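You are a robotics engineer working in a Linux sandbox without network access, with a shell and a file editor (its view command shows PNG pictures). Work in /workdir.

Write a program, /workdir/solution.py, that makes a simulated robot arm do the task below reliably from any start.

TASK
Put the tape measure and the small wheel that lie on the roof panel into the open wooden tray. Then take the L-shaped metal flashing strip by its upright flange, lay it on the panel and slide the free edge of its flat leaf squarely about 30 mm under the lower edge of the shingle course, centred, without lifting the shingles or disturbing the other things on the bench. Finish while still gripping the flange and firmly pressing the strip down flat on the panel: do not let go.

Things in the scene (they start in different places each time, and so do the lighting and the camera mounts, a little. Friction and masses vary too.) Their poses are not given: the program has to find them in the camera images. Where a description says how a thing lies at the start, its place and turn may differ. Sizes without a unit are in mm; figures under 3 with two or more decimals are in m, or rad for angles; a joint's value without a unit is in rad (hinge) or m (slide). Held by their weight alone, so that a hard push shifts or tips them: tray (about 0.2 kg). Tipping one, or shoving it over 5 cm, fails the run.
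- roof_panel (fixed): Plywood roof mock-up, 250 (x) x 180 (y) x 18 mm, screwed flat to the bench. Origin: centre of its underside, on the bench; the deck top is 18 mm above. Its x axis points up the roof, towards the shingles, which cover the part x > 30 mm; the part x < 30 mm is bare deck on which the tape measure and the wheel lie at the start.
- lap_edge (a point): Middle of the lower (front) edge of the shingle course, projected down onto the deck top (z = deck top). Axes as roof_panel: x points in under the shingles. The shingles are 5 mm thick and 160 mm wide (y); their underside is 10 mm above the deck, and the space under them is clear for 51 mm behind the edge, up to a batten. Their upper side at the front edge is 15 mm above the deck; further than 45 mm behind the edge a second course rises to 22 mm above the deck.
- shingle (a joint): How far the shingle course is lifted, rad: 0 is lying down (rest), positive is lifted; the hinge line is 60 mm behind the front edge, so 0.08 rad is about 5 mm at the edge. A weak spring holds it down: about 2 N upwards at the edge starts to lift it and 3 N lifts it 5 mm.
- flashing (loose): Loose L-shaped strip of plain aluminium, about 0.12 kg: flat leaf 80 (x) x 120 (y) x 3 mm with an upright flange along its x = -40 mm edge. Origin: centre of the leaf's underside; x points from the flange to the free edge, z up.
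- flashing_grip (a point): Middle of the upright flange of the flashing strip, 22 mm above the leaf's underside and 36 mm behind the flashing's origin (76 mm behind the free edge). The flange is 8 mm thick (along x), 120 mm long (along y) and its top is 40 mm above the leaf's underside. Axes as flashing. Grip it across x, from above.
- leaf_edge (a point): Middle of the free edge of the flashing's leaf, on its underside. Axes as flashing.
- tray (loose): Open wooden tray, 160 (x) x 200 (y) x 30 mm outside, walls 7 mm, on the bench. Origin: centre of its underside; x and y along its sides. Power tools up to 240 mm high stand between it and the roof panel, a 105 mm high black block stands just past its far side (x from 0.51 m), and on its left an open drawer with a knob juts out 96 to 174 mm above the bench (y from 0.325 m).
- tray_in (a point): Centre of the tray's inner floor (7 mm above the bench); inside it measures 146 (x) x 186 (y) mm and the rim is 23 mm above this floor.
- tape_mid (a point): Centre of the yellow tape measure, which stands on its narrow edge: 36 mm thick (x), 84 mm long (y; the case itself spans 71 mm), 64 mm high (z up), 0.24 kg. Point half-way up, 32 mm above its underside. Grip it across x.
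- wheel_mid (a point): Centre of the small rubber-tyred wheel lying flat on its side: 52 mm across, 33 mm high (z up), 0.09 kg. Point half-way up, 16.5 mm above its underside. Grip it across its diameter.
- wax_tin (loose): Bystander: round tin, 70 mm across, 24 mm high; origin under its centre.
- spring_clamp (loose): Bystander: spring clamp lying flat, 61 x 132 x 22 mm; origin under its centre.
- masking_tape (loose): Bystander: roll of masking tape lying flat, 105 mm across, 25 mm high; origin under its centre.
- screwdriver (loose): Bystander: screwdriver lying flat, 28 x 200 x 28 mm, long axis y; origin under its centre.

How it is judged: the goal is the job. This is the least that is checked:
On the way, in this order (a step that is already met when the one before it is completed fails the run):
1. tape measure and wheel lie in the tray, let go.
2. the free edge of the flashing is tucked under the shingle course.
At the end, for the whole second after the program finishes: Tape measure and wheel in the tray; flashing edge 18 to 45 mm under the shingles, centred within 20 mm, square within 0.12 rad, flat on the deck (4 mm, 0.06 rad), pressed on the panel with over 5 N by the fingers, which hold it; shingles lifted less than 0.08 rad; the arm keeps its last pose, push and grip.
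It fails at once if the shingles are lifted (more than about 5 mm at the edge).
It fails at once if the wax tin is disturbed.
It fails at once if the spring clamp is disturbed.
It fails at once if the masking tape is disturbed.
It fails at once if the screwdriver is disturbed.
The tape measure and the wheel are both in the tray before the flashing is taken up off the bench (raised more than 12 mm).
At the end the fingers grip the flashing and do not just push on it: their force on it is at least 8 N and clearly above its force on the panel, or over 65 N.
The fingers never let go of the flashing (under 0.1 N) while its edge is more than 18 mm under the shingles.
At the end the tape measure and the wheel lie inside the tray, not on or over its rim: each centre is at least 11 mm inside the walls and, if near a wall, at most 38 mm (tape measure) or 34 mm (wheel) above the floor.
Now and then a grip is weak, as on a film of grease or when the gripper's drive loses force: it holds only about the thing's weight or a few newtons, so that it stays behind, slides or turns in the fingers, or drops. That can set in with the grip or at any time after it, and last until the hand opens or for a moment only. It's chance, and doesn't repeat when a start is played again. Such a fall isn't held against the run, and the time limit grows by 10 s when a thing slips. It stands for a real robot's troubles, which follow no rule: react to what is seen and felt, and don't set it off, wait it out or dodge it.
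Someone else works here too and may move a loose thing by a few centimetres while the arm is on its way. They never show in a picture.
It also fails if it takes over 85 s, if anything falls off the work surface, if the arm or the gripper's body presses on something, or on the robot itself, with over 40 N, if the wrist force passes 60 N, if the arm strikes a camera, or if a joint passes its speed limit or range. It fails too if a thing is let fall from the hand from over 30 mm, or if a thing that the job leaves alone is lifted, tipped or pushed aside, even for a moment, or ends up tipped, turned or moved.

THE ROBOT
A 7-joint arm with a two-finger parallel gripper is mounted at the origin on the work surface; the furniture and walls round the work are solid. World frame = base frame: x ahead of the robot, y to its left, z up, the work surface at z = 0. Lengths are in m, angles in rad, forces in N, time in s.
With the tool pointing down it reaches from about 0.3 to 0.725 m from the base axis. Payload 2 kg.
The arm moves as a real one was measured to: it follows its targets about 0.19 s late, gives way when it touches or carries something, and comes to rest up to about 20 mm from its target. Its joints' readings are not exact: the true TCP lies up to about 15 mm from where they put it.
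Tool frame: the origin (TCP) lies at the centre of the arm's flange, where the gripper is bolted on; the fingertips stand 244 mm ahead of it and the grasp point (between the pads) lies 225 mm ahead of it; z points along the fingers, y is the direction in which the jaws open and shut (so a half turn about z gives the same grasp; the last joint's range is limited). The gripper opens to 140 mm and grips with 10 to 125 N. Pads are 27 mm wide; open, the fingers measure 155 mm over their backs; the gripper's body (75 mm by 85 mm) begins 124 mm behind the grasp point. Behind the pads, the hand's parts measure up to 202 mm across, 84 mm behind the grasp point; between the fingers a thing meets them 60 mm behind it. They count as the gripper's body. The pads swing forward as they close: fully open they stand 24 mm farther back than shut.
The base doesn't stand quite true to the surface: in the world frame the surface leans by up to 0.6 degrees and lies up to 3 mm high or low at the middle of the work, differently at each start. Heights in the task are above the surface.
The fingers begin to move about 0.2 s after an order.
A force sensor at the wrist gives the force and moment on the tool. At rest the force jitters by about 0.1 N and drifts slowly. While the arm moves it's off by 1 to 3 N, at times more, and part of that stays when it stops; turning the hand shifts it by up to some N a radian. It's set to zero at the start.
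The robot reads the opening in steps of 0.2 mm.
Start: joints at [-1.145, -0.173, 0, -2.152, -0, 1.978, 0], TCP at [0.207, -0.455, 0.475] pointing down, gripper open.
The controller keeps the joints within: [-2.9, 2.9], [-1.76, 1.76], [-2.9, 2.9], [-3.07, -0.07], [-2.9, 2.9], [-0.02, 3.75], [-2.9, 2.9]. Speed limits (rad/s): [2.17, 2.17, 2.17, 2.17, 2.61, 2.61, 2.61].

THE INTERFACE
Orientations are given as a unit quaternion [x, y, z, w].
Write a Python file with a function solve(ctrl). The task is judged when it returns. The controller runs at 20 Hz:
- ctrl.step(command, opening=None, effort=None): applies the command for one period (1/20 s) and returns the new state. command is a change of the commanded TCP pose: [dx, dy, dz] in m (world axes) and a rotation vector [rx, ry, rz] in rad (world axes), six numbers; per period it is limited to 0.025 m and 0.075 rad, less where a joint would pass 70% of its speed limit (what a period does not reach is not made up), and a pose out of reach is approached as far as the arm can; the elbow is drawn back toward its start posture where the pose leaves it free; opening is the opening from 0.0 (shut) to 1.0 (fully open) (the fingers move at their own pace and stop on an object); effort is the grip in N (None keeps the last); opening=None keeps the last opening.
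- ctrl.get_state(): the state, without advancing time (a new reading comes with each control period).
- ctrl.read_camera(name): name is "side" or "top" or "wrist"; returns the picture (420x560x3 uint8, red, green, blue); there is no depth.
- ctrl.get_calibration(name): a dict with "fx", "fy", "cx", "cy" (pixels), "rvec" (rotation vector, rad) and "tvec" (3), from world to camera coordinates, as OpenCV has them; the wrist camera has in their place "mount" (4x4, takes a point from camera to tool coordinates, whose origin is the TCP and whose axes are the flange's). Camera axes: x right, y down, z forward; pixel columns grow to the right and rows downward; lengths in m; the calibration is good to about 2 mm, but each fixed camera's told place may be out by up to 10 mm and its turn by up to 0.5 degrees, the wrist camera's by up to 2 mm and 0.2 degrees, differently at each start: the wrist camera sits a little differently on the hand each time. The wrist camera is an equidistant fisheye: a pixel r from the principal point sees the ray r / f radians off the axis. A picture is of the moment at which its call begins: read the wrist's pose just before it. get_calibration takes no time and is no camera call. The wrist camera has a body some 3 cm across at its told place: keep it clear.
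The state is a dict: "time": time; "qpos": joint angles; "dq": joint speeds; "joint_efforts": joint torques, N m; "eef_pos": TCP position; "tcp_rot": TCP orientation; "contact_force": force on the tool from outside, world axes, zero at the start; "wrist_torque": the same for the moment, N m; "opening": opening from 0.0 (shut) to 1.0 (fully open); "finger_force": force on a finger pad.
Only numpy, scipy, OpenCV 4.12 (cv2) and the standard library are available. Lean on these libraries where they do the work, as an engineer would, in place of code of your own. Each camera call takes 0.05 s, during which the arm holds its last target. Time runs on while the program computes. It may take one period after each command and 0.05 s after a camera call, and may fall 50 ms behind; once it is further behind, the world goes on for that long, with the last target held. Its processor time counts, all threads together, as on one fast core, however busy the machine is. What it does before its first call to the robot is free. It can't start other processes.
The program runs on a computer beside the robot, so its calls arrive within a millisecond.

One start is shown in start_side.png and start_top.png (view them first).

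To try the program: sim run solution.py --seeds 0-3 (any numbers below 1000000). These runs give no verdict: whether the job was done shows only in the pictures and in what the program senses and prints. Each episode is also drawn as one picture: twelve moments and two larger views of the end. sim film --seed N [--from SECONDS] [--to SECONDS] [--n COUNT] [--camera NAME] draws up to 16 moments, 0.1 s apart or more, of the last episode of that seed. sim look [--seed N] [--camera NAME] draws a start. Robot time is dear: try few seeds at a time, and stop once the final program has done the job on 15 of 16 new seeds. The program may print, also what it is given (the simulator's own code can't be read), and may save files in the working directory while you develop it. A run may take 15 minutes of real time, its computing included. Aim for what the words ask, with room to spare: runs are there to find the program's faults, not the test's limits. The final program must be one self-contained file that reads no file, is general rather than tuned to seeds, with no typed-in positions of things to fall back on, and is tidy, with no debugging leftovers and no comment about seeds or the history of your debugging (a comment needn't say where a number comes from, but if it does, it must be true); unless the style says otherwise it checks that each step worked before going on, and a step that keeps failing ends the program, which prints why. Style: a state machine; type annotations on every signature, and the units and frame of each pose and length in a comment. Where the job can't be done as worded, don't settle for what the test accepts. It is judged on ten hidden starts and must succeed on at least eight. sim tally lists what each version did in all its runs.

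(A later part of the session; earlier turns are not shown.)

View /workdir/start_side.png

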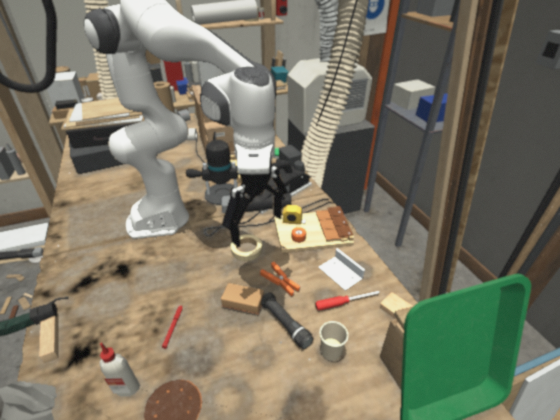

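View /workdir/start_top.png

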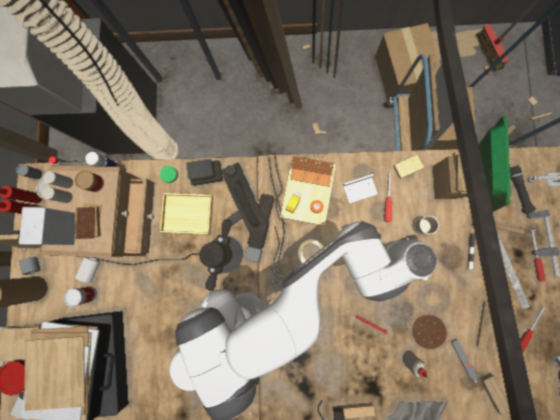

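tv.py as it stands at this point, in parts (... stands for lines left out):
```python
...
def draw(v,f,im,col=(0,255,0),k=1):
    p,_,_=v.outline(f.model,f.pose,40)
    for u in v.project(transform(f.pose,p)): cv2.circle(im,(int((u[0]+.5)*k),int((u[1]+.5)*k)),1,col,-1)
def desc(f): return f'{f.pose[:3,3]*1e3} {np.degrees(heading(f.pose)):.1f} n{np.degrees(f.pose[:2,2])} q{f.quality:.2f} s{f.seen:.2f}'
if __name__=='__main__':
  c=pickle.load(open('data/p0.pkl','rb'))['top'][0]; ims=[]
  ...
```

```bash
cd /workdir; python3 - <<'E'
s=open('part_vision.py').read()
s=s.replace('''TRAY = Model(((box((-0.08, 0.08), (-0.1, 0.1), (0.030,)), "bright"),), 0.030, np.pi)''',
'''TRAY_RIM_Z = 0.030               # m, tray frame
TRAY = Model(((box((-0.08, 0.08), (-0.1, 0.1), (TRAY_RIM_Z,)), "bright"),
              (box((-0.073, 0.073), (-0.093, 0.093), (TRAY_FLOOR_Z,)), "lit")), TRAY_RIM_Z, np.pi)''')
a=s.index('# Cues are'); b=s.index('DARK = 50')
s=s[:a]+'''# A cue is the least of some weighted sums of log red, green and blue, so colour cues hardly change
# in a shadow.  Each is scaled so that a step of 1 is a clear edge.
CUES = {"bright": [(2, 2, 2)], "lit": [(1.5, 1.5, 1.5)], "red": [(11, -11, 0)], "grey": [(-8, 0, 8)],
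        "orange": [(5, -4, -1), (0, 10, -10)], "yellow": [(-2, 8, -6), (6, 0, -6)]}
'''+s[b:]
s=s.replace('''            self.cues[name] = cv2.transform(self.log, np.array([CUES[name]], np.float32))
            self.cues[name][self.hidden] = np.nan
        return self.cues[name]
''','''            sums = [cv2.transform(self.log, np.array([row], np.float32)) for row in CUES[name]]
            self.cues[name] = np.where(self.hidden, np.float32("nan"), np.min(sums, axis=0))
        return self.cues[name]

    def without(self, parts: Sequence[tuple[Array, str]], pose: Array) -> View:
        """A copy of this view in which the given parts of a model at a world pose are hidden."""
        mask = np.zeros(self.hidden.shape, np.uint8)
        for corners, _ in parts:
            corners = np.vstack([corners, (corners[:, None] + corners).reshape(-1, 3) / 2][:1 + (len(corners) <= 8)])
            pixels = np.rint(self.project(transform(pose, corners))).astype(np.int32)
            cv2.fillConvexPoly(mask, cv2.convexHull(pixels), 1)
        view = copy(self)
        view.hidden = self.hidden | (cv2.dilate(mask, np.ones((7, 7))) > 0)
        view.cues = {}
        return view
''').replace('''            corners = np.vstack([corners, (corners[:, None] + corners).reshape(-1, 3) / 2][:1 + (len(corners) <= 8)])
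''','').replace('from dataclasses','from copy import copy\nfrom dataclasses')
s=s.replace('''               yaws: Optional[Iterable[float]] = None) -> Fit:
        """Best rough place of a model within `reach` (m in x, y) of `centre` (m, world)."""''','''               yaws: Optional[Iterable[float]] = None) -> list[Fit]:
        """Likely rough places of a model, best first, within `reach` (m in x, y) of `centre` (m, world)."""''')
s=s.replace("cell, gap = 0.004, 0.006 ","cell, gap = 0.004, 0.005 ")
a=s.index('        best = Fit(model, make_pose(centre), -np'); 
s=s.replace("        best = Fit(model, make_pose(centre), -np.inf, 1.0)\n","        fits = []\n")
a=s.index('            _, peak, _, (column, row)'); b=s.index('    def refine')
s=s[:a]+'''            score = cv2.blur(score, (2, 2), anchor=(0, 0)) / (1.5 * len(cues))
            for _ in range(2):
                _, peak, _, (column, row) = cv2.minMaxLoc(score)
                shift = (np.array([row, column]) + 0.5 - half) * cell
                fits.append(Fit(model, make_pose(centre + [*shift, 0.0], yaw), peak, 1.0))
                cv2.circle(score, (column, row), 3, -1.0, -1)
        return sorted(fits, key=lambda fit: -fit.quality)

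    def find(self, model: Model, centre: Array, reach: Sequence[float], freedom: Array,
             yaws: Optional[Iterable[float]] = None) -> Fit:
        """Search as `search` does, refine the likeliest places and return the best of them."""
        return max((self.refine(model, rough.pose, freedom)
                    for rough in self.search(model, centre, reach, yaws)[:5]), key=Fit.merit)

'''+s[b:]
s=s.replace('''    seen: float                  # share of the outline that is visible
''','''    seen: float                  # share of the outline that is visible

    def merit(self) -> float:
        """Figure by which rival fits are ranked."""
        return self.quality * self.seen ** 0.3

    def good(self, quality: float = 0.6) -> bool:
        """Whether enough of the outline is seen, and on edges, to act on."""
        return self.quality > quality and self.seen > 0.25
''')
open('part_vision.py','w').write(s)
E
cat > part_job.py <<'E'


# ----------------------------------------------------------------------------------------- arm

PERIOD = 0.05                    # s
GRASP_POINT = np.array([0.0, 0.0, 0.225])       # m, tool frame
TIP = 0.019                      # m from the grasp point on to the fingertips
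STROKE = 0.140                   # m, full opening
WRIST_RANGE = 2.6                # rad that the hand may be turned from the arm's own direction
FLIP = np.diag([1.0, -1.0, -1.0])               # tool axes in the world, pointing down at yaw 0


class Setback(Exception):
    """A step did not work; `state` is where the job picks up again."""

    def __init__(self, reason: str, state: Optional[State] = None) -> None:
        super().__init__(reason)
        self.state = state


def hand_rotation(target: Array) -> Array:
    """Tool axes in the world for a target (see Arm)."""
    return (displacement([0, 0, 0, target[4], target[5], 0]) @ make_pose([0, 0, 0], target[3]))[:3, :3] @ FLIP


def hand_target(tool: Array, near_yaw: float) -> Array:
    """Target (see Arm) for a tool pose in the world, with its yaw unwrapped near `near_yaw` (rad)."""
    up = -tool[:3, 2]
    tilt = np.array([-up[1], up[0]]) / np.sinc(np.arccos(min(up[2], 1.0)) / np.pi)
    yaw = heading(displacement([0, 0, 0, *-tilt, 0]) @ tool)
    return np.array([*transform(tool, GRASP_POINT), near_yaw + wrap(yaw - near_yaw), *tilt])


def upright(position: Sequence[float], yaw: float) -> Array:
    """Target (see Arm) with the hand straight down at `position` (m, world) and `yaw` (rad)."""
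    return np.array([*position, yaw, 0.0, 0.0])


def azimuth(position: Sequence[float]) -> float:
    """Direction (rad) from the base to a world position (m)."""
    return float(np.arctan2(position[1], position[0]))


class Arm:
    """Moves the hand, with an outer loop that takes out the arm's sag and friction.

    A target is six numbers: the grasp point (m, world), the unwrapped heading of the tool's x axis
    (rad) and the tilt about world x and y (rad).
    """

    def __init__(self, ctrl: Any) -> None:
        self.ctrl = ctrl
        self.calibration = {name: ctrl.get_calibration(name) for name in ("top", "wrist")}
        self.state = ctrl.get_state()
        self.commanded = self.tool                                  # tool pose, world
        self.target = hand_target(self.tool, azimuth(self.state["eef_pos"]))
        self.recent = deque([self.target] * 7, maxlen=7)
        self.integral = np.zeros(6)                                 # m and rad, world
        self.error = np.zeros(6)                                    # m and rad, world
        self.gap = STROKE                                           # m, ordered opening
        self.effort = 40.0                                          # N
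        self.zero = np.zeros(3)                                     # N, world
        self.forces = deque([np.zeros(3)], maxlen=4)                # N, world

    @property
    def tool(self) -> Array:
        """Measured tool pose, world."""
        pose = make_pose(self.state["eef_pos"])
        pose[:3, :3] = Rotation.from_quat(self.state["tcp_rot"]).as_matrix()
        return pose

    @property
    def here(self) -> Array:
        """Measured pose as a target."""
        return hand_target(self.tool, self.target[3])

    @property
    def opening(self) -> float:
        """Measured gap between the pads, m."""
        return self.state["opening"] * STROKE

    @property
    def force(self) -> Array:
        """Force on the hand since `tare`, N, world."""
        return self.state["contact_force"] - self.zero

    def tare(self) -> None:
        """Take the force now felt as zero."""
        self.zero = np.mean(self.forces, axis=0)

    def tick(self, target: Array, push: Optional[float] = None) -> None:
        """Follow a target for one period; with `push` (N) its height yields to a downward force."""
        target = target.copy()
        expected = np.mean(list(self.recent)[:5], axis=0)           # the arm follows 0.2 s late
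        tool = self.tool
        error = np.r_[expected[:3] - transform(tool, GRASP_POINT),
                      Rotation.from_matrix(hand_rotation(expected) @ tool[:3, :3].T).as_rotvec()]
        if push is not None:
            error[2] = self.error[2]
            target[2] = self.target[2] + np.clip(1.2e-4 * (self.force[2] - push), -0.001, 0.002)
        self.integral += 3.0 * PERIOD * error * [1, 1, push is None, 1, 1, 1]
        correction = self.integral + 0.6 * error
        rotation = Rotation.from_rotvec(correction[3:]).as_matrix() @ hand_rotation(target)
        shift = target[:3] + correction[:3] - rotation @ GRASP_POINT - self.commanded[:3, 3]
        turn = Rotation.from_matrix(rotation @ self.commanded[:3, :3].T).as_rotvec()
        command = np.r_[shift, turn] / max(1.0, np.linalg.norm(shift) / 0.0245, np.linalg.norm(turn) / 0.074)
        self.state = self.ctrl.step(command, self.gap / STROKE, self.effort)
        self.commanded[:3, 3] += command[:3]
        self.commanded[:3, :3] = Rotation.from_rotvec(command[3:]).as_matrix() @ self.commanded[:3, :3]
        self.target, self.error = target, error
        self.recent.append(target)
        self.forces.append(self.state["contact_force"])

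    def halt(self) -> None:
        """Make the hand's present position the target."""
        self.target = np.r_[self.here[:3], self.target[3:]]
        self.recent.extend([self.target] * 7)
        self.error = np.zeros(6)

    def move(self, *goals: Array, speed: float = 0.4, until: Optional[Callable[[], bool]] = None,
             push: Optional[float] = None) -> bool:
        """Go through targets, rounding the corners, at up to `speed` (m/s).

        Stops and returns False as soon as `until` holds.
        """
        start = self.target
        legs = np.diff([start, *goals], axis=0)
        lengths = np.linalg.norm(legs[:, :3], axis=1)
        turns = np.linalg.norm(legs[:, 3:], axis=1)
        spans = np.max([np.pi / 2 * lengths / speed, np.sqrt(4.0 * lengths), np.pi / 2 * turns / 1.35,
                        np.sqrt(turns), np.full(len(legs), PERIOD)], axis=0)        # s
        overlaps = np.minimum(0.3, np.minimum(spans[:-1], spans[1:]) / 3)
        begins = np.r_[0.0, np.cumsum(spans[:-1] - overlaps)]
        for now in np.arange(PERIOD, begins[-1] + spans[-1] + PERIOD, PERIOD):
            self.tick(start + (1 - np.cos(np.pi * np.clip((now - begins) / spans, 0, 1))) / 2 @ legs, push)
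            if push is None and np.linalg.norm(self.state["contact_force"]) > 25.0 and self.force @ legs.sum(0)[:3] < 0:
                self.halt()
                raise Setback("the hand ran into something")
            if until is not None and until():
                if push is None:
                    self.halt()
                return False
        return True

    def wait(self, seconds: float, until: Optional[Callable[[], bool]] = None,
             push: Optional[float] = None) -> bool:
        """Hold the target; return False as soon as `until` holds."""
        for _ in range(round(seconds / PERIOD)):
            self.tick(self.target, push)
            if until is not None and until():
                return False
        return True

    def settle(self, tolerance: float = 0.003, seconds: float = 0.6) -> None:
        """Give the hand time to come within `tolerance` (m) of its target."""
        self.wait(0.2)
        self.wait(seconds, lambda: np.linalg.norm((self.here - self.target)[:3]) < tolerance)

    def raised(self, z: float) -> Array:
        """The present target, moved to the height `z` (m, world)."""
        return np.r_[self.target[:2], z, self.target[3:]]

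    def descend(self, z: float, speed: float, limit: float) -> bool:
        """Go down to `z` (m, world) at up to `speed` (m/s); True if stopped by over `limit` (N)."""
        def touched() -> bool:
            return self.force[2] > limit

        if self.move(self.raised(z), speed=speed, until=touched) and self.wait(0.25, touched):
            return False
        self.halt()
        return True

    def set_gap(self, gap: float) -> None:
        """Open or shut the fingers to `gap` (m) and wait until they stand."""
        self.gap = gap
        self.wait(0.3)
        for _ in range(30):
            before = self.opening
            self.wait(0.1)
            if abs(self.opening - before) < 0.0005:
                return

    def look(self, camera: str = "wrist") -> View:
        """Take a picture."""
        self.state = self.ctrl.get_state()
        tool = self.tool
        return View(self.ctrl.read_camera(camera), self.calibration[camera], tool)


# ----------------------------------------------------------------------------------------- job

WORK_CENTRE = np.array([0.42, -0.15, 0.0])      # m, world: the reachable bench, searched for things
WORK_REACH = (0.22, 0.50)                       # m, world x and y either side of that
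CRUISE_Z = 0.31                  # m, world: grasp point when a held thing clears the power tools
DRAWER_Y, BLOCK_X = 0.325, 0.51  # m, world: where the furniture beside the tray begins
ITEM_GRIP, STRIP_GRIP = 60.0, 90.0              # N
STRIP_GRASP = np.array([FLANGE_X, 0.0, 0.028])  # m, strip frame: fingertips just clear of the leaf
STRIP_CARRY = 0.07               # m above the bench: the leaf clears the shingles
TUCK, RUN_UP = 0.030, 0.022      # m, panel x: the leaf's edge ends past and starts before the lap
NOSE_DOWN = 0.012                # rad: the free edge leads on the deck, away from the shingles
SLIDE_PUSH, FINAL_PUSH = 5.0, 14.0              # N, down on the deck
# How a held thing can shift between the pads: as ANY_POSE.
IN_HAND = np.array([0.002, 0.01, 0.01, 0.2, 0.01, 0.02])
MAX_SETBACKS = 5                 # in any one state


class State(Enum):
    SURVEY = auto()
    NEXT_ITEM = auto()
    SEEK_ITEM = auto()
    GRASP_ITEM = auto()
    CARRY_ITEM = auto()
    PLACE_ITEM = auto()
    SEEK_STRIP = auto()
    GRASP_STRIP = auto()
    CARRY_STRIP = auto()
    LAY_STRIP = auto()
    TUCK_STRIP = auto()
    PRESS_STRIP = auto()
    REGRIP_STRIP = auto()
    DONE = auto()


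class Job:
    """The state machine.  Each state's method returns the next state or raises a Setback."""

    def __init__(self, ctrl: Any) -> None:
        self.arm = Arm(ctrl)
        self.top: View                          # top picture of the start
        self.top_shift = np.zeros(3)            # m, world: wrist camera's place less top camera's
        self.panel = np.eye(4)                  # pose, world
        self.tray = np.eye(4)                   # pose, world
        self.strip = np.eye(4)                  # pose, world
        self.items: dict[str, Fit] = {}         # where each was last seen
        self.item = ""                          # the one being moved
        self.held = np.eye(4)                   # pose of the held thing, tool frame
        self.held_width = 0.0                   # m between the pads when it was gripped

    def run(self) -> None:
        """Step through the states until the job is done or a state keeps failing."""
        state = State.SURVEY
        setbacks = dict.fromkeys(State, 0)
        while state is not State.DONE:
            try:
                state = getattr(self, state.name.lower())()
            except Setback as setback:
                print(f"{self.arm.state['time']:.1f} s, {state.name}: {setback}")
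                setbacks[state] += 1
                if setbacks[state] >= MAX_SETBACKS:
                    print(f"Giving up: {state.name} keeps failing.")
                    return
                state = setback.state or state
        print(f"Done at {self.arm.state['time']:.1f} s.")

    # ---- what is known of the scene

    @property
    def bench_z(self) -> float:
        """Height of the bench, m, world."""
        return self.panel[2, 3]

    def support(self, position: Array) -> Array:
        """The point (m, world) on the deck, the shingles, the tray's floor or the bench under a position."""
        x, y, _ = transform(np.linalg.inv(self.panel), position)
        height = 0.0
        if abs(x) < 0.125 and abs(y) < 0.09:
            height = DECK_Z if x < LAP_X else 0.035
        elif self.tray_margin(position) > 0:
            height = TRAY_FLOOR_Z
        return np.array([*position[:2], self.bench_z + height])

    def tray_margin(self, position: Array) -> float:
        """How far (m) a world position lies inside the tray's walls."""
        return (TRAY_INSIDE - np.abs(transform(np.linalg.inv(self.tray), position)[:2])).min()

    def in_tray(self, name: str) -> bool:
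        """Whether an item was last seen lying well inside the tray."""
        return self.tray_margin(self.items[name].pose[:3, 3]) > 0.016

    def obstacle_height(self, point: Array) -> float:
        """Rough height (m above the bench) of whatever stands at a world point, but for the item."""
        for name, fit in self.items.items():
            local = np.abs(transform(np.linalg.inv(fit.pose), point)[:2])
            if name != self.item and (local < [fit.model.width / 2 + 0.01, fit.model.length / 2 + 0.01]).all():
                return fit.pose[2, 3] + 2 * fit.model.height - self.bench_z
        if -0.015 < self.tray_margin(point) < 0.005:
            return TRAY_RIM_Z
        height = self.support(point)[2] - self.bench_z
        if height > 0:
            return height
        pixel = self.top.project(np.array([[[*(point - self.top_shift)[:2], 0.08]]]))
        return 0.15 if np.isnan(self.top.sample("bright", pixel)).any() else 0.0

    # ---- looking

    def see_panel(self, view: View, freedom: Array) -> None:
        """Update the panel's pose from a wrist picture."""
        fit = view.refine(PANEL, self.panel, freedom)
        if not fit.good():
            raise Setback("the panel is not seen")
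        self.panel = fit.pose

    def see_tray(self, view: View) -> bool:
        """Update the tray's pose from a wrist picture, if it is seen."""
        fit = view.find(TRAY, self.support(self.tray[:3, 3]) - [0, 0, TRAY_FLOOR_Z], (0.06, 0.06),
                        ON_SUPPORT, heading(self.tray) + np.linspace(-0.36, 0.36, 9))
        if fit.good(0.45):
            self.tray = fit.pose
        return fit.good(0.45)

    def see_item(self, view: View, name: str, reach: float = 0.06) -> bool:
        """Update an item's pose from a wrist picture, if it is seen within `reach` (m) of the last."""
        centre = self.support(self.items[name].pose[:3, 3])
        fits = [view.find(model, centre, (reach, reach), ON_SUPPORT) for model in ITEMS[name]]
        fit = max(fits, key=Fit.merit)
        if fit.good():
            self.items[name] = fit
        return fit.good()

    def see_strip(self, view: View, reach: float) -> bool:
        """Update the strip's pose from a wrist picture, if it is seen within `reach` (m) of the last."""
        rough = view.find(STRIP, self.support(self.strip[:3, 3]), (reach, reach), ON_SUPPORT).pose
        start = make_pose(self.support(rough[:3, 3]))
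        start[:3, :3] = self.panel[:3, :3]
        fit = max((view.refine(STRIP, start @ make_pose([0, 0, 0], heading(rough) - heading(start) + turn),
                               ON_SUPPORT, (12, 8, 5, 3, 3)) for turn in (0.0, np.pi)), key=Fit.merit)
        if fit.good():
            self.strip = fit.pose
        return fit.good()

    def slip(self, view: View, model: Model) -> tuple[float, float]:
        """How far the held thing has moved (m) and turned (rad) between the pads; inf if unseen."""
        expected = view.tool @ self.held
        fit = view.refine(model, expected, IN_HAND)
        if not fit.good(0.5):
            return np.inf, np.inf
        change = np.linalg.inv(expected) @ fit.pose
        return float(np.linalg.norm(change[:3, 3])), lean(change)

    def dropped(self) -> bool:
        """Whether the fingers have closed past the held thing."""
        return self.arm.opening < self.held_width / 2

    def weak(self) -> bool:
        """Whether the held thing is gone or the fingers have lost their force."""
        return self.dropped() or self.arm.state["finger_force"] < 0.4 * self.arm.effort

    # ---- moving

    def travel(self, goal: Array, until: Optional[Callable[[], bool]] = None) -> bool:
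        """Go to a target; by way of the cruising height unless it is near or all is clear."""
        arm = self.arm
        way = np.linspace(arm.target[:3], goal[:3], 8)
        near = np.linalg.norm(way[-1, :2] - way[0, :2]) < 0.08
        if near or way[:, 1].max() < self.panel[1, 3] + 0.09:
            z = max(way[0, 2], goal[2])
            if way[0, 2] > goal[2] >= self.bench_z + 0.12:
                return arm.move(goal, until=until)
        else:
            z = CRUISE_Z
        above = np.r_[goal[:2] * min(1.0, (0.64 if z > 0.25 else 1.0) / np.linalg.norm(goal[:2])), z, goal[3:]]
        return arm.move(arm.raised(z), above, goal, until=until)

    def let_go(self, margin: float, rise: float) -> None:
        """Open `margin` (m) wider than the held thing and go up by `rise` (m)."""
        self.arm.set_gap(min(self.held_width + margin, STROKE))
        self.arm.move(self.arm.raised(self.arm.target[2] + rise))

    def grip(self, effort: float, width: float, tolerance: float) -> bool:
        """Close with `effort` (N); True if something `width` (m) across is firmly held."""
        self.arm.effort = effort
        self.arm.set_gap(0.0)
        self.held_width = width
        self.arm.wait(0.4, lambda: not self.weak())
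        if abs(self.arm.opening - width) > tolerance or self.weak():
            return False
        self.held_width = self.arm.opening
        return True

    # ---- states

    def survey(self) -> State:
        """Find everything in the top picture, then measure the panel from close by."""
        self.top = top = self.arm.look("top")
        panel = top.search(PANEL, WORK_CENTRE, WORK_REACH)[0]
        deck = transform(panel.pose, [-0.05, 0.0, DECK_Z])
        beyond = (panel.pose[1, 3] + 0.25, DRAWER_Y)        # m, world y: past the power tools
        found = {"roof panel": panel,
                 "tray": top.search(TRAY, np.array([WORK_CENTRE[0], np.mean(beyond), 0.0]),
                                    (WORK_REACH[0], np.ptp(beyond) / 2))[0],
                 "flashing": top.search(STRIP, WORK_CENTRE, WORK_REACH, np.arange(0, np.pi, 0.13))[0],
                 **{name: top.search(models[0], deck, (0.12, 0.12))[0] for name, models in ITEMS.items()}}
        for name, fit in found.items():
            if fit.quality < 0.3:
                raise Setback(f"the {name} is not in the top picture")
        self.arm.move(upright([*transform(panel.pose, [0.03, 0, 0])[:2], 0.24], wrap(heading(panel.pose), np.pi)))
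        self.arm.wait(0.3)
        view = self.arm.look()
        fit = view.find(PANEL, panel.pose[:3, 3], (0.06, 0.06), ANY_HEIGHT,
                        heading(panel.pose) + np.linspace(-0.15, 0.15, 5))
        self.panel = fit.pose
        self.see_panel(view, ANY_POSE * [1, 1, 1, 0.2, 0.2, 1])
        self.top_shift = self.panel[:3, 3] - panel.pose[:3, 3]
        shift = make_pose(self.top_shift)
        tray = found["tray"].pose
        self.tray = shift @ make_pose(tray[:3, 3], wrap(heading(tray), np.pi))
        self.strip = shift @ found["flashing"].pose
        for name in ITEMS:
            self.items[name] = Fit(found[name].model, shift @ found[name].pose, found[name].quality, 1.0)
            self.see_item(view, name)
        return State.NEXT_ITEM

    def next_item(self) -> State:
        """Choose an item that is not yet in the tray, or go on to the strip."""
        for name in ITEMS:
            if not self.in_tray(name):
                self.item = name
                return State.GRASP_ITEM
        self.item = ""
        return State.SEEK_STRIP

    def seek_item(self) -> State:
        """Look for a lost item from above: from here, then over the tray, the tools and the panel."""
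        arm = self.arm
        arm.move(arm.raised(max(arm.target[2], CRUISE_Z)))
        arm.gap = STROKE
        arm.wait(0.8)
        ends = self.tray[:3, 3], self.panel[:3, 3]
        spots = sorted([*ends, np.mean(ends, axis=0)], key=lambda spot: np.linalg.norm(spot - arm.target[:3]))
        for spot in [None, *spots]:
            if spot is not None:
                arm.move(upright([spot[0] + 0.05, spot[1], CRUISE_Z], azimuth(spot)))
                arm.wait(0.3)
            view = arm.look()
            centre = np.array([WORK_CENTRE[0], arm.target[1], self.bench_z])
            fit = max((view.find(model, centre, (0.25, 0.35), ANY_HEIGHT) for model in ITEMS[self.item]),
                      key=Fit.merit)
            if fit.good():
                self.items[self.item] = fit
                self.see_item(view, self.item)
                self.see_tray(view)
                return State.NEXT_ITEM
        raise Setback(f"the {self.item} is nowhere to be seen")

    def item_grasp(self) -> Array:
        """Target at which to grip the item, turned so that the hand has the most room."""
        fit = self.items[self.item]
        x, y, z = fit.pose[:3, 3]
        step = np.pi if fit.model.symmetry else np.pi / 8
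        base = azimuth([x, y])
        first = base + wrap(heading(fit.pose) + np.pi / 2 - base, step) * bool(fit.model.symmetry)
        tip_z = z + (0.010 if fit.model.height > 0.02 else 0.006)
        # Points on the hand's underside: along the jaws from the item's side (m), and above the tips (m).
        profile = ((0.012, 0.0), (0.026, 0.0), (0.045, 0.06), (0.065, 0.09))

        def cost(yaw: float) -> float:
            jaws, side = np.array([np.sin(yaw), -np.cos(yaw), 0]), np.array([np.cos(yaw), np.sin(yaw), 0])
            clashes = sum(self.obstacle_height(fit.pose[:3, 3] + sign * (fit.model.width / 2 + out) * jaws
                                               + across * side) > tip_z + up - self.bench_z
                          for sign in (-1, 1) for across in (-0.015, 0.015) for out, up in profile)
            return clashes + 0.3 * abs(yaw - self.arm.target[3])

        yaws = [yaw for yaw in first + step * np.arange(-8, 9) if abs(yaw - base) < 2.0]
        return upright([x, y, tip_z + TIP], min(yaws, key=cost))

    def grasp_item(self) -> State:
        """Line up over the item until it is seen between the fingers, go down and grip it."""
        arm, name = self.arm, self.item
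        goal = self.item_grasp()
        for _ in range(5):
            model = self.items[name].model
            arm.gap = model.width + 0.034
            hover = goal + [0, 0, 2 * model.height + 0.02, 0, 0, 0]
            self.travel(hover)
            arm.settle()
            if not self.see_item(arm.look(), name):
                raise Setback(f"the {name} is not where it was", State.SEEK_ITEM)
            goal = self.item_grasp()
            if np.linalg.norm((goal - hover)[:2]) < 0.012 and abs(goal[3] - hover[3]) < 0.2 \
                    and model is self.items[name].model:
                break
        else:
            raise Setback(f"the {name} keeps moving")
        arm.tare()
        arm.move(np.r_[goal[:2], hover[2] - 0.012, goal[3:]])
        touched = arm.descend(goal[2], 0.12, 6.0)
        if touched and arm.here[2] > goal[2] + 0.012:
            arm.move(hover)
            raise Setback(f"the fingers were stopped above the {name}")
        if touched:
            arm.move(arm.raised(arm.target[2] + 0.005))
        if not self.grip(ITEM_GRIP, model.width, 0.009):
            self.let_go(0.034, hover[2] - goal[2])
            raise Setback(f"no firm grip on the {name}")
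        view = arm.look()
        local = np.linalg.inv(view.tool) @ self.items[name].pose
        local[1, 3] = 0.0
        start = view.tool @ local
        yaw = heading(start) + wrap(heading(view.tool) - np.pi / 2 - heading(start), np.pi)
        fit = view.refine(model, make_pose(start[:3, 3], yaw), IN_HAND)
        self.held = np.linalg.inv(view.tool) @ fit.pose
        if not fit.good(0.5) or abs(self.held[0, 3]) > 0.015:
            self.let_go(0.034, hover[2] - goal[2])
            raise Setback(f"the {name} is not in the middle of the pads")
        return State.CARRY_ITEM

    def tray_slot(self) -> Array:
        """Target at which the held item stands on the tray's floor with the most room around it."""
        model = self.items[self.item].model
        others = [fit for name, fit in self.items.items() if name != self.item and self.in_tray(name)]
        spots = np.array(list(product(np.arange(-0.05, 0.051, 0.005), np.arange(-0.07, 0.071, 0.005))))
        world = transform(self.tray, np.c_[spots, np.full(len(spots), TRAY_FLOOR_Z)])
        liked = np.array([0.0, 0.03 if others else -0.03])          # m, tray frame
        best = (-np.inf, 0, 0.0)
        for turn, order in ((0.0, [0, 1]), (np.pi / 2, [1, 0])):
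            # Half sizes (m, tray x and y) of the item with the opened fingers, and of the hand above.
            low = np.array([model.length / 2 + 0.008, model.width / 2 + 0.020])[order]
            high = np.array([0.045, model.width / 2 + 0.062])[order]
            room = np.minimum((TRAY_INSIDE - np.abs(spots) - low).min(1),
                              ([BLOCK_X, DRAWER_Y] - world[:, :2] - high).min(1))
            for other in others:
                corners = transform(np.linalg.inv(self.tray) @ other.pose, other.model.parts[0][0])[:, :2]
                apart = np.maximum(corners.min(0) - spots, spots - corners.max(0)) - low
                room = np.minimum(room, apart.max(1))
            yaw = heading(self.tray) + turn
            score = (np.minimum(room, 0.02) - 0.05 * np.linalg.norm(spots - liked, axis=1)
                     - 0.002 * abs(yaw - self.arm.target[3]))
            best = max(best, (score.max(), int(score.argmax()), yaw))
        _, index, yaw = best
        goal = upright(world[index], yaw)
        goal[:3] += hand_rotation(goal) @ (GRASP_POINT - self.held[:3, 3])
        return goal

    def carry_item(self) -> State:
        """Lift the item, make sure that it comes along, and take it over the tray."""
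        arm, name = self.arm, self.item
        z = arm.target[2]
        firm = arm.move(arm.raised(z + 0.035), until=self.weak) and arm.wait(0.2, self.weak)
        shift, turn = self.slip(arm.look(), self.items[name].model)
        if not firm or shift > 0.006 or turn > 0.15 or not arm.move(arm.raised(z + 0.12), until=self.weak):
            if not self.dropped():
                arm.tare()
                arm.descend(z, 0.15, 5.0)
            self.let_go(0.034, 0.04)
            raise Setback(f"the {name} slipped while being lifted", State.GRASP_ITEM)
        slot = self.tray_slot()
        if not self.travel(np.r_[slot[:2], CRUISE_Z - 0.06, slot[3:]], self.dropped):
            raise Setback(f"the {name} fell on the way", State.SEEK_ITEM)
        return State.PLACE_ITEM

    def place_item(self) -> State:
        """Measure the tray, set the item down in it, let go and check where everything lies."""
        arm, name = self.arm, self.item
        model = self.items[name].model
        for height in (0.05, 0.05, 0.05):                           # m of the item over the floor
            arm.wait(0.2)
            if self.dropped():
                raise Setback(f"the {name} fell over the tray", State.SEEK_ITEM)
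            view = arm.look()
            view = view.without(model.parts, view.tool @ self.held)
            if not self.see_tray(view):
                arm.move(arm.raised(CRUISE_Z))
                raise Setback("the tray is not seen")
            for other in ITEMS:
                if other != name and self.in_tray(other):
                    self.see_item(view, other)
            slot = self.tray_slot()
            hover = slot + [0, 0, height, 0, 0, 0]
            if np.linalg.norm((hover - arm.target)[:3]) < 0.012 and abs(hover[3] - arm.target[3]) < 0.2:
                break
            arm.move(np.r_[hover[:2], max(arm.target[2] - 0.05, hover[2]), hover[3:]], hover, until=self.dropped)
        arm.tare()
        arm.move(hover - [0, 0, 0.015, 0, 0, 0])
        arm.descend(slot[2] - 0.015, 0.06, 4.5)
        fell = self.dropped()
        placed = arm.tool @ self.held
        self.items[name] = Fit(model, make_pose(self.support(placed[:3, 3]), heading(placed)), 1.0, 1.0)
        self.let_go(0.020, 0.15)
        view = arm.look()
        self.see_tray(view)
        if not self.see_item(view, name):
            raise Setback(f"the {name} is not seen in the tray", State.SEEK_ITEM)
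        for other in ITEMS:
            if other != name and self.in_tray(other):
                self.see_item(view, other)
        if not self.in_tray(name):
            raise Setback(f"the {name} is not well inside the tray", State.NEXT_ITEM)
        return State.NEXT_ITEM

    def seek_strip(self) -> State:
        """Measure the strip from above, and which side its flange is on."""
        arm = self.arm
        position = self.strip[:3, 3]
        base = azimuth(position)
        yaw = base + wrap(heading(self.strip) + np.pi / 2 - base, np.pi)
        if np.linalg.norm(arm.target[:2] - position[:2]) < 0.15:
            yaw = arm.target[3]
        arm.gap = 0.07
        ahead = 0.03 * np.array([np.cos(yaw), np.sin(yaw)])         # m, world: keeps the fingers out of view
        self.travel(upright([*(position[:2] + ahead), self.bench_z + 0.17], yaw))
        arm.wait(0.3)
        view = arm.look()
        if not (self.see_strip(view, 0.07) or self.see_strip(view, 0.2)):
            raise Setback("the strip is not seen")
        return State.GRASP_STRIP

    def strip_grasp(self) -> Array:
        """Target at which to grip the flange, with the leaf on the tool's +y side if the wrist allows."""
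        tool = self.strip @ make_pose(STRIP_GRASP, np.pi / 2)
        tool[:3, :3] = tool[:3, :3] @ FLIP
        tool = tool @ make_pose(-GRASP_POINT)
        base = azimuth(self.strip[:3, 3])
        goal = hand_target(tool, base)
        if abs(goal[3] - base) > WRIST_RANGE:
            goal[3] = base + wrap(goal[3] + np.pi - base)
        return goal

    def grasp_strip(self) -> State:
        """Line up over the flange until it is seen between the fingers, go down and grip it."""
        arm = self.arm
        goal = self.strip_grasp()
        arm.gap = 0.044
        for _ in range(5):
            hover = goal + [0, 0, 0.055, 0, 0, 0]
            self.travel(hover)
            arm.settle()
            if not self.see_strip(arm.look(), 0.06):
                raise Setback("the strip is not where it was", State.SEEK_STRIP)
            goal = self.strip_grasp()
            if np.linalg.norm((goal - hover)[:2]) < 0.012 and abs(goal[3] - hover[3]) < 0.15:
                break
        else:
            raise Setback("the strip keeps moving")
        arm.tare()
        arm.move(np.r_[goal[:2], hover[2] - 0.012, goal[3:]])
        touched = arm.descend(goal[2], 0.08, 5.0)
        if touched and arm.here[2] > goal[2] + 0.015:
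            arm.move(hover)
            raise Setback("the fingers were stopped above the flange")
        if touched:
            arm.move(arm.raised(arm.target[2] + 0.006))
        arm.settle(0.002, 0.4)
        if not self.grip(STRIP_GRIP, 0.008, 0.004):
            self.let_go(0.036, 0.055)
            raise Setback("no firm grip on the flange")
        view = arm.look()
        # The pads have squared and centred the flange.
        local = np.linalg.inv(view.tool) @ self.strip
        side = np.sign(local[1, 0])
        roll = np.arctan2(-side * local[0, 2], -local[2, 2])
        start = make_pose([transform(local, STRIP_GRASP)[0], 0.0, transform(local, STRIP_GRASP)[2]], side * np.pi / 2)
        start[:3, :3] = start[:3, :3] @ FLIP
        start = start @ displacement([0, 0, 0, -roll, 0, 0]) @ make_pose(-STRIP_GRASP)
        fit = view.refine(STRIP, view.tool @ start, IN_HAND * [1, 1, 0.3, 0.02, 0.3, 1])
        self.held = np.linalg.inv(view.tool) @ fit.pose
        if not fit.good() or abs(self.held[0, 3]) > 0.015:
            self.let_go(0.036, 0.055)
            raise Setback("the flange is not held by its middle")
        return State.CARRY_STRIP

    def strip_target(self, depth: float, height: float, pitch: float = NOSE_DOWN) -> Array:
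        """Target that holds the leaf's edge `depth` (m) past the lap and `height` (m) over the deck."""
        strip = (self.panel @ displacement([LAP_X + depth, 0.0, DECK_Z + height, 0.0, pitch, 0.0])
                 @ make_pose([-LEAF_X, 0.0, 0.0]))
        return hand_target(strip @ np.linalg.inv(self.held), azimuth(self.panel[:3, 3]))

    def lose_strip(self, reason: str) -> Setback:
        """Open the hand and lift it off a strip that it no longer holds."""
        self.strip = self.arm.tool @ self.held
        self.let_go(0.036, 0.05)
        return Setback(reason, State.SEEK_STRIP)

    def carry_strip(self) -> State:
        """Lift the strip, make sure that it comes along, and turn it over the bare deck."""
        arm = self.arm
        z = arm.target[2]
        firm = arm.move(arm.raised(z + 0.022), until=self.weak) and arm.wait(0.2, self.weak)
        shift, turn = self.slip(arm.look(), STRIP)
        if not firm or shift > 0.004 or turn > 0.06:
            arm.tare()
            arm.descend(z, 0.08, 4.0)
            raise self.lose_strip("the strip slipped while being lifted")
        goal = self.strip_target(-RUN_UP, STRIP_CARRY - DECK_Z)
        if not arm.move(arm.raised(goal[2]), goal, self.strip_target(-RUN_UP, 0.028), until=self.dropped):
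            raise self.lose_strip("the strip fell on the way")
        return State.LAY_STRIP

    def measure_strip(self) -> tuple[Array, float, float]:
        """Look at panel and held strip: the leaf edge's pose in the lap's frame, and the slip (m, rad)."""
        view = self.arm.look()
        strip = view.tool @ self.held
        self.see_panel(view.without(STRIP.parts, strip), ANY_POSE * [1, 1, 0.5, 0.05, 0.05, 1])
        shift, turn = self.slip(view.without(PANEL.parts[1:], self.panel), STRIP)
        lap = self.panel @ make_pose([LAP_X, 0.0, DECK_Z])
        return np.linalg.inv(lap) @ strip @ make_pose([LEAF_X, 0.0, 0.0]), shift, turn

    def lay_strip(self) -> State:
        """Set the strip down on the deck, square to the lap and short of it."""
        arm = self.arm
        arm.settle()
        if self.dropped():
            raise self.lose_strip("the strip fell over the deck")
        _, shift, turn = self.measure_strip()
        if self.weak() or shift > 0.004 or turn > 0.06:
            raise Setback("the strip slipped on the way", State.REGRIP_STRIP)
        arm.tare()
        arm.move(self.strip_target(-RUN_UP, 0.018))
        if not arm.descend(self.strip_target(-RUN_UP, -0.015)[2], 0.04, 3.5):
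            raise Setback("the deck was not felt", State.REGRIP_STRIP)
        arm.wait(0.5, push=SLIDE_PUSH)
        return State.TUCK_STRIP

    def tuck_strip(self) -> State:
        """Slide the leaf along the deck and under the shingles."""
        arm = self.arm
        for _ in range(4):
            edge, shift, turn = self.measure_strip()
            if self.weak() or shift > 0.004 or turn > 0.06:
                raise Setback("the strip slipped on the deck", State.REGRIP_STRIP)
            if abs(edge[2, 3]) > 0.006:
                raise Setback("the leaf's edge is not on the deck", State.REGRIP_STRIP)
            if abs(edge[0, 3] - TUCK) < 0.004 and abs(edge[1, 3]) < 0.006 and abs(heading(edge)) < 0.04:
                return State.PRESS_STRIP

            def blocked() -> bool:
                return self.weak() or np.linalg.norm(arm.force[:2]) > 15.0

            if not (arm.move(self.strip_target(TUCK, 0.0), speed=0.05, until=blocked, push=SLIDE_PUSH)
                    and arm.wait(0.6, blocked, SLIDE_PUSH)):
                raise Setback("the strip jammed or the grip failed", State.REGRIP_STRIP)
        raise Setback("the strip does not reach its place", State.REGRIP_STRIP)

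    def press_strip(self) -> State:
        """Press the strip flat, and check place, grip and push."""
        arm = self.arm
        arm.move(self.strip_target(TUCK, 0.0, NOSE_DOWN / 2), push=FINAL_PUSH)
        arm.wait(1.2, self.weak, FINAL_PUSH)
        edge, shift, turn = self.measure_strip()
        arm.wait(0.1, push=FINAL_PUSH)
        if self.weak() or shift > 0.004 or turn > 0.06:
            raise Setback("the grip gave way under the push", State.REGRIP_STRIP)
        if abs(edge[0, 3] - TUCK) > 0.007 or abs(edge[1, 3]) > 0.010 or abs(heading(edge)) > 0.06:
            raise Setback("the strip moved under the push", State.TUCK_STRIP)
        if arm.force[2] < 0.75 * FINAL_PUSH:
            raise Setback("the push is too light")
        print(f"Edge {edge[0, 3] * 1e3:.0f} mm under the shingles, {edge[1, 3] * 1e3:.0f} mm off centre, "
              f"{heading(edge):.3f} rad off square; push {arm.force[2]:.0f} N, "
              f"grip {arm.state['finger_force']:.0f} N.")
        return State.DONE

    def regrip_strip(self) -> State:
        """Draw the strip clear of the shingles and set it down, so that the hand may open."""
        arm = self.arm
        clear = self.strip_target(-RUN_UP, 0.0)
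        if arm.here[2] > clear[2] + 0.012:
            arm.descend(clear[2] - 0.01, 0.06, 4.0)
        else:
            arm.move(clear, speed=0.06, push=2.0)
            arm.wait(0.4, push=2.0)
            arm.halt()
        self.strip = arm.tool @ self.held
        self.let_go(0.036, 0.0)
        return State.GRASP_STRIP


def solve(ctrl: Any) -> None:
    """Do the job."""
    Job(ctrl).run()
E
cat > dbg_tail.py <<'E'


# ---- debug harness
import pickle as _pk, os as _os, time as _tm
np.set_printoptions(precision=1,suppress=True,linewidth=200)
def solve(ctrl):
    log=[];pics=[];out=[]
    job=Job(ctrl);arm=job.arm
    def T(): return ctrl.get_state()['time']
    def P(*a): out.append(f'{T():.2f} '+' '.join(str(x) for x in a))
    def desc(f): return f'{f.pose[:3,3]*1e3} {np.degrees(heading(f.pose)):.1f} n{np.degrees(f.pose[:2,2])} q{f.quality:.2f} s{f.seen:.2f}'
    names={id(PANEL):'panel',id(TRAY):'tray',id(STRIP):'strip',**{id(m):f'{n}{i}' for n,ms in ITEMS.items() for i,m in enumerate(ms)}}
    tick=arm.tick
    def tk(t,push=None):
        tick(t,push); log.append((arm.state,arm.target,push,arm.zero))
    arm.tick=tk
    look=arm.look
    def lk(c='wrist'):
        v=look(c); pics.append(dict(t=T(),cam=c,im=v.image,tool=v.tool,fits=[])); P('look',len(pics)-1,'here',arm.here[:3]*1e3,np.degrees(arm.here[3:]),'err',(arm.here-arm.target)[:3]*1e3,'F',arm.force,'gap %.1f ff %.0f'%(arm.opening*1e3,arm.state['finger_force'])); return v
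    arm.look=lk
    rf,fd=View.refine,View.find; depth=[0]
    def rec(f): pics[-1]['fits'].append((names[id(f.model)],f.pose,f.quality)); P('   ',names[id(f.model)],desc(f))
    def rf2(s,*a,**k):
        f=rf(s,*a,**k)
        if not depth[0]: rec(f)
        return f
    def fd2(s,*a,**k):
        depth[0]+=1; f=fd(s,*a,**k); depth[0]-=1; rec(f); return f
    View.refine,View.find=rf2,fd2
    def wrapm(o,n,show=False):
        f=getattr(o,n)
        def g(*a,**k):
            if not show: P('==',n,job.item)
            try: r=f(*a,**k)
            except Setback as e:
                if not show: P('!!',e)
                raise
            if show: P('  ',n,'->',r if n!='measure_strip' else (r[0][:3,3]*1e3,'yaw %.1f'%np.degrees(heading(r[0])),np.degrees(r[0][:2,2])),*(['z %.1f goal %.1f F'%(arm.here[2]*1e3,a[0]*1e3),arm.force] if n=='descend' else []))
            return r
        setattr(o,n,g)
    for s in State:
        if s is not State.DONE: wrapm(job,s.name.lower())
    wrapm(arm,'descend',1);wrapm(job,'slip',1);wrapm(job,'measure_strip',1);wrapm(job,'grip',1)
    HOOK(job,ctrl)
    try: job.run()
    finally:
        View.refine,View.find=rf,fd
        k=len([f for f in _os.listdir('data') if f.startswith('r_') and f.endswith('.pkl')])
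        _pk.dump((arm.calibration,log,pics),open(f'data/r_{k}.pkl','wb')); open(f'data/r_{k}.txt','w').write('\n'.join(out)+'\n'); print('log',k)
def HOOK(job,ctrl): pass
E
cat > mk.sh <<'E'
cat part_vision.py part_job.py > solution.py; cat solution.py dbg_tail.py > dbg.py
E
cat > show.py <<'E'
import sys,pickle
from solution import *
k=sys.argv[1]; cal,log,pics=pickle.load(open(f'data/r_{k}.pkl','rb'))
idx=[int(a) for a in sys.argv[2:]] or range(len(pics))
M={'panel':PANEL,'tray':TRAY,'strip':STRIP,**{f'{n}{i}':m for n,ms in ITEMS.items() for i,m in enumerate(ms)}}
ims=[]
for i in idx:
    p=pics[i]; v=View(p['im'],cal[p['cam']],p['tool']); o=p['im'][...,::-1].copy(); best={}
    for n,pose,q in p['fits']:
        key=n.rstrip('01')
        if key not in best or q>best[key][2]-.02: best[key]=(n,pose,q)
    for n,pose,q in best.values():
        for u in v.project(transform(pose,v.outline(M[n],pose,40)[0])): cv2.circle(o,(int(u[0]+.5),int(u[1]+.5)),1,(0,255,0) if q>.6 else (255,0,0),-1)
    if len(idx)>12: o=o[30:350,80:480].copy()
    cv2.putText(o,f"{i} {p['t']:.1f}",(5,20),0,.6,(0,0,255),2); ims.append(o)
w=5 if len(idx)>12 else 3
while len(ims)%w: ims.append(ims[0]*0)
cv2.imwrite('m1.png',np.vstack([np.hstack(ims[i:i+w]) for i in range(0,len(ims),w)]))
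E
sh mk.sh; sim run dbg.py --seeds 0; cat data/r_0.txt; python3 show.py 0
```

```text
seed 0: ran (50.84 s, 2.09 s of it while the program computed)
  peaks (forces smoothed over 0.04 s; joint_speed as a share of its limit): {'wrist_N': 16.72, 'joint_speed': 0.47}
  printed:
    8.1 s, CARRY_ITEM: the tape measure slipped while being lifted
    Edge 32 mm under the shingles, 0 mm off centre, -0.001 rad off square; push 15 N, grip 90 N.
    Done at 49.5 s.
    log 0
seed 0 drawn, picture: /workdir/pics/film_5_0.png
1 run
0.00 == survey 
0.05 look 0 here [ 206.3 -454.8  248.3] [-65.6   0.2   0.1] err [0. 0. 0.] F [0. 0. 0.] gap 140.0 ff 0
2.78 look 1 here [ 505.6 -294.8  237.2] [-32.4   0.4  -0.2] err [ 2.2 -2.8 -2.8] F [-1.5  0.1 -0.7] gap 140.0 ff 0
2.78     panel [ 474.8 -293.4    8.3] -29.3 n[0. 0.] q0.87 s0.96
2.78     panel [ 474.7 -293.5    8.4] -29.4 n[0.7 0.3] q0.86 s0.97
2.86     tape measure0 [ 398.4 -296.8   26.4] 53.7 n[0. 0.] q0.79 s0.95
2.91     tape measure1 [ 402.4 -290.6   26.4] 55.1 n[0. 0.] q0.50 s1.00
2.91     wheel0 [ 451.8 -223.2   26.4] 1.1 n[-0.  0.] q0.98 s1.00
2.91     wheel1 [ 452.4 -223.1   26.4] 22.3 n[-0.  0.] q0.42 s1.00
2.96 == next_item 
2.96 == grasp_item tape measure
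4.61 look 2 here [ 394.2 -294.9  139.9] [-36.4  -0.2   0. ] err [-4.2  1.9  0.5] F [-1.2  0.2 -0.2] gap 67.9 ff 0
4.61     tape measure0 [ 397.4 -295.3   26.4] 53.4 n[0. 0.] q0.76 s1.00
4.70     tape measure1 [ 391.2 -310.2   26.4] -125.6 n[ 0. -0.] q0.53 s1.00
6.15    descend -> False z 54.7 goal 55.4 F [0.1 0.2 0.3]
6.70    grip -> True
6.75 look 3 here [ 399.  -295.3   55.2] [-36.4   0.1  -0.1] err [ 1.5 -0.  -0.2] F [0.7 0.1 1.1] gap 32.8 ff 59
6.75     tape measure0 [ 400.2 -296.1   21.6] 53.9 n[ 2.2 -1.8] q0.92 s0.50
6.75 == carry_item tape measure
6.85 look 4 here [ 398.8 -295.2   55. ] [-36.4   0.1  -0.1] err [0. 0. 0.] F [0.2 0.5 0.6] gap 33.7 ff 9
6.85     tape measure0 [ 400.  -296.1   21.1] 54.0 n[ 3.  -2.4] q0.93 s0.52
6.85    slip -> (0.00044147327644877675, 0.016345287015301243)
7.15    descend -> False z 55.0 goal 55.4 F [-0.8  0.   0.3]
8.05 !! the tape measure slipped while being lifted
8.05 == grasp_item tape measure
8.90 look 5 here [ 396.2 -296.2  138.8] [-36.7  -0.4   0.1] err [-1.2 -0.9 -0.6] F [-0.3 -0.1 -0.2] gap 67.9 ff 0
8.90     tape measure0 [ 396.8 -295.9   26.4] 52.4 n[0. 0.] q0.76 s1.00
8.99     tape measure1 [ 390.3 -310.6   26.4] -126.8 n[ 0. -0.] q0.54 s1.00
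10.44    descend -> False z 55.2 goal 55.4 F [-0.1  0.3 -0.1]
10.99    grip -> True
11.04 look 6 here [ 398.  -296.1   55.6] [-37.7   0.1  -0.1] err [ 1.2 -0.2  0.2] F [-0.5  0.4  2.6] gap 32.8 ff 60
11.04     tape measure0 [ 399.  -296.9   21.7] 52.5 n[ 2.5 -2.1] q0.92 s0.50
11.04 == carry_item tape measure
11.69 look 7 here [ 397.7 -296.2   84.4] [-37.7  -0.3  -0.4] err [ 0.8 -0.3 -6. ] F [-0.3 -0.4 -1. ] gap 32.8 ff 59
11.69     tape measure0 [ 399.2 -297.4   49.6] 52.6 n[ 1.9 -1.7] q0.93 s0.50
11.69    slip -> (0.000973741416442073, 0.005387110260681254)
14.94 == place_item tape measure
15.19 look 8 here [411.9 160.5 245.3] [-8.7  0.2  1.2] err [-1.1 -0.1 -4.7] F [-2.2 -0.9 -3.7] gap 32.8 ff 59
15.19     tray [428.1 199.    8.4] -9.4 n[-0.  0.] q0.72 s0.70
16.39 look 9 here [419.8 169.3  98.5] [-9.4 -0.   0.6] err [-2.2 -0.3 -0.9] F [-1.5 -1.  -3.4] gap 32.8 ff 59
16.39     tray [426.  203.5   8.4] -9.2 n[-0.  0.] q0.68 s0.70
17.84    descend -> True z 46.1 goal 34.3 F [-3.8 -0.1 14.5]
19.19 look 10 here [425.6 174.8 186.8] [-10.1  -0.3  -1.2] err [ 4.4  0.5 -9.3] F [-0.5 -0.   6.4] gap 52.9 ff 0
19.19     tray [427.  201.9   8.4] -9.2 n[-0.  0.] q0.71 s0.87
19.27     tape measure0 [421.1 170.9  15.4] 80.3 n[0. 0.] q0.78 s1.00
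19.33     tape measure1 [421.9 155.2  15.4] -100.0 n[-0.  0.] q0.53 s1.00
19.33 == next_item tape measure
19.33 == grasp_item wheel
22.28 look 11 here [ 450.7 -221.4  106.3] [-3.7 -0.1  0.1] err [-1.1  1.8  1.9] F [-0.5  0.4  3.7] gap 86.0 ff 0
22.28     wheel0 [ 454.5 -218.4   26.4] 0.8 n[0. 0.] q0.97 s1.00
22.28     wheel1 [ 451.6 -218.3   26.4] 14.0 n[0. 0.] q0.45 s1.00
23.33    descend -> False z 49.7 goal 51.4 F [0.  0.2 0.4]
23.88    grip -> True
23.93 look 12 here [ 455.9 -219.2   51. ] [-3.3  0.1 -0.2] err [ 1.4 -0.8 -0.4] F [-0.  -0.1 -0.4] gap 47.2 ff 60
23.93     wheel0 [ 455.1 -219.2   30.8] 86.7 n[-2.4  0.1] q0.97 s0.64
23.93 == carry_item wheel
24.58 look 13 here [ 457.7 -217.6   84.9] [-2.7  0.3 -0.9] err [ 3.2  0.8 -1.5] F [ 0.1 -0.4  0.9] gap 47.2 ff 60
24.58     wheel0 [ 457.2 -217.5   64.4] 87.2 n[-2.8 -0.2] q0.97 s0.64
24.58    slip -> (0.00020770051386440302, 0.0037037641052132656)
27.83 == place_item wheel
28.08 look 14 here [410.9 236.9 246. ] [81.   0.2  1.2] err [-1.1  1.3 -4. ] F [-0.1 -3.6 -0.9] gap 47.2 ff 60
28.13     tray [427.  202.5   8.4] -9.4 n[-0.  0.] q0.77 s0.78
28.13     tape measure0 [420.4 171.4  15.4] 80.6 n[-0. -0.] q0.81 s1.00
28.22     tape measure1 [420.7 158.1  15.4] -99.5 n[-0.  0.] q0.49 s1.00
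29.47 look 15 here [410.5 235.2  83.1] [80.8 -0.1  0.6] err [-1.7 -1.  -2.6] F [ 0.4 -3.7 -1.2] gap 47.2 ff 60
29.47     tray [424.5 206.1   8.4] -9.1 n[-0.  0.] q0.61 s0.79
29.52     tape measure0 [422.2 174.3  15.4] 80.5 n[-0. -0.] q0.76 s1.00
29.57     tape measure1 [424.7 188.4  15.4] 80.3 n[ 0. -0.] q0.68 s0.81
30.82    descend -> True z 40.6 goal 20.7 F [-0.1 -0.1  8.3]
32.17 look 16 here [418.9 240.6 182. ] [80.   0.1 -1.1] err [ 3.8  1.5 -8.6] F [0.1 0.8 5.3] gap 67.3 ff 0
32.17     tray [425.5 204.7   8.4] -9.3 n[-0.  0.] q0.72 s0.88
32.17     wheel0 [417.8 236.4  15.4] 1.8 n[0. 0.] q0.99 s1.00
32.24     wheel1 [417.9 236.1  15.4] 48.3 n[0. 0.] q0.51 s1.00
32.24     tape measure0 [419.4 173.4  15.4] 80.6 n[-0. -0.] q0.79 s1.00
32.33     tape measure1 [420.1 160.2  15.4] -99.2 n[-0.  0.] q0.51 s1.00
32.33 == next_item wheel
32.33 == seek_strip 
36.42 look 17 here [ 494.2 -514.3  177.8] [-45.7  -0.    0.1] err [ 2.3 -3.5 -0.6] F [1.3 4.1 2.5] gap 70.0 ff 0
36.49     strip [ 472.3 -485.2    8.4] -134.8 n[0. 0.] q0.80 s0.97
36.49     strip [ 471.8 -485.5    8.4] -134.9 n[0.7 0.3] q0.85 s0.97
36.49     strip [ 474.8 -482.7    8.4] 44.3 n[0.7 0.3] q0.74 s1.00
36.49 == grasp_strip 
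37.89 look 18 here [ 497.7 -457.2   90.1] [-44.8  -0.4   0.4] err [ 0.1  2.6 -0.9] F [1.7 4.9 2.5] gap 44.0 ff 0
37.99     strip [ 473.3 -483.9    8.4] -135.2 n[0. 0.] q0.87 s0.89
37.99     strip [ 473.3 -483.9    8.4] -135.3 n[0.7 0.3] q0.88 s0.89
37.99     strip [ 473.3 -483.9    8.4] 44.7 n[0.7 0.3] q0.59 s0.79
39.34    descend -> False z 34.5 goal 36.0 F [0.4 0.3 0.6]
40.14    grip -> True
40.19 look 19 here [ 500.1 -458.9   35.3] [-45.3  -0.3   0.6] err [ 0.9 -0.4 -0.6] F [ 0.4  0.  -0.7] gap 5.0 ff 89
40.19     strip [ 473.7 -483.7   12. ] -135.5 n[0.6 0.4] q0.99 s0.47
40.19 == carry_strip 
40.74 look 20 here [ 503.5 -461.2   53.2] [-45.3  -0.9  -0.1] err [ 4.3 -2.7 -4.8] F [ 0.6 -0.5 -0.1] gap 5.0 ff 89
40.74     strip [ 477.6 -486.2   30.4] -135.4 n[-0.8  1.7] q1.00 s0.47
40.74    slip -> (0.0006352623361961492, 0.017548365390495566)
43.39 == lay_strip 
44.09 look 21 here [ 414.7 -258.6   78.5] [60.9 -0.2  1.2] err [-2.2  0.7 -1.1] F [-1.7 -4.2 -0.6] gap 5.0 ff 89
44.09     panel [ 476.5 -288.    11.1] -29.1 n[0.6 0.2] q0.82 s0.73
44.09     strip [ 445.5 -276.5   53.6] -28.9 n[ 0.6 -0.9] q0.99 s0.48
44.09    slip -> (0.0007431514421632637, 0.021371784651685627)
44.09    measure_strip -> (array([-23. ,  -5.9,  24.4]), 'yaw -0.2', array([0.5, 0.2]))
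45.24    descend -> True z 53.0 goal 39.2 F [-2.3  1.7  8.7]
45.74 == tuck_strip 
45.79 look 22 here [ 421.3 -254.9   53.3] [61.4 -0.   0.8] err [ 1.5 -0.8  0.6] F [-1.1  0.6  4.2] gap 5.0 ff 90
45.79     panel [ 476.7 -287.2   10.9] -29.1 n[0.4 0.2] q0.81 s0.73
45.79     strip [ 452.6 -272.7   29.2] -28.6 n[ 0.3 -0.9] q1.00 s0.47
45.79    slip -> (0.00045356778449244815, 0.017598781345851397)
45.79    measure_strip -> (array([-18.5,   0.7,  -0.2]), 'yaw 0.2', array([ 0.4, -0. ]))
48.04 look 23 here [ 464.6 -278.8   54.1] [61.2  0.1  1. ] err [0.9 0.  5.7] F [-0.4  1.3  4.8] gap 5.0 ff 90
48.04     panel [ 477.  -287.5    9.2] -29.1 n[0.3 0.3] q0.83 s0.60
48.04     strip [ 495.6 -296.8   30.3] -29.0 n[1.2 0.3] q1.00 s0.27
48.04    slip -> (0.0006559764025775058, 0.00892918879591924)
48.04    measure_strip -> (array([30.4,  0.7,  2. ]), 'yaw 0.1', array([ 0.8, -0. ]))
48.04 == press_strip 
49.44 look 24 here [ 465.5 -279.8   52.4] [61.1 -0.3  0.7] err [ 1.8 -0.8 19.2] F [-2.   4.  14.5] gap 5.0 ff 90
49.44     panel [ 476.7 -287.3    9. ] -29.1 n[0.2 0.4] q0.83 s0.60
49.44     strip [ 496.8 -298.    29.4] -28.8 n[ 0.1 -0.9] q1.00 s0.28
49.44    slip -> (0.0011990338427088276, 0.020773728520803184)
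49.44    measure_strip -> (array([32.3,  0. ,  1. ]), 'yaw -0.0', array([0.5, 0. ]))
```

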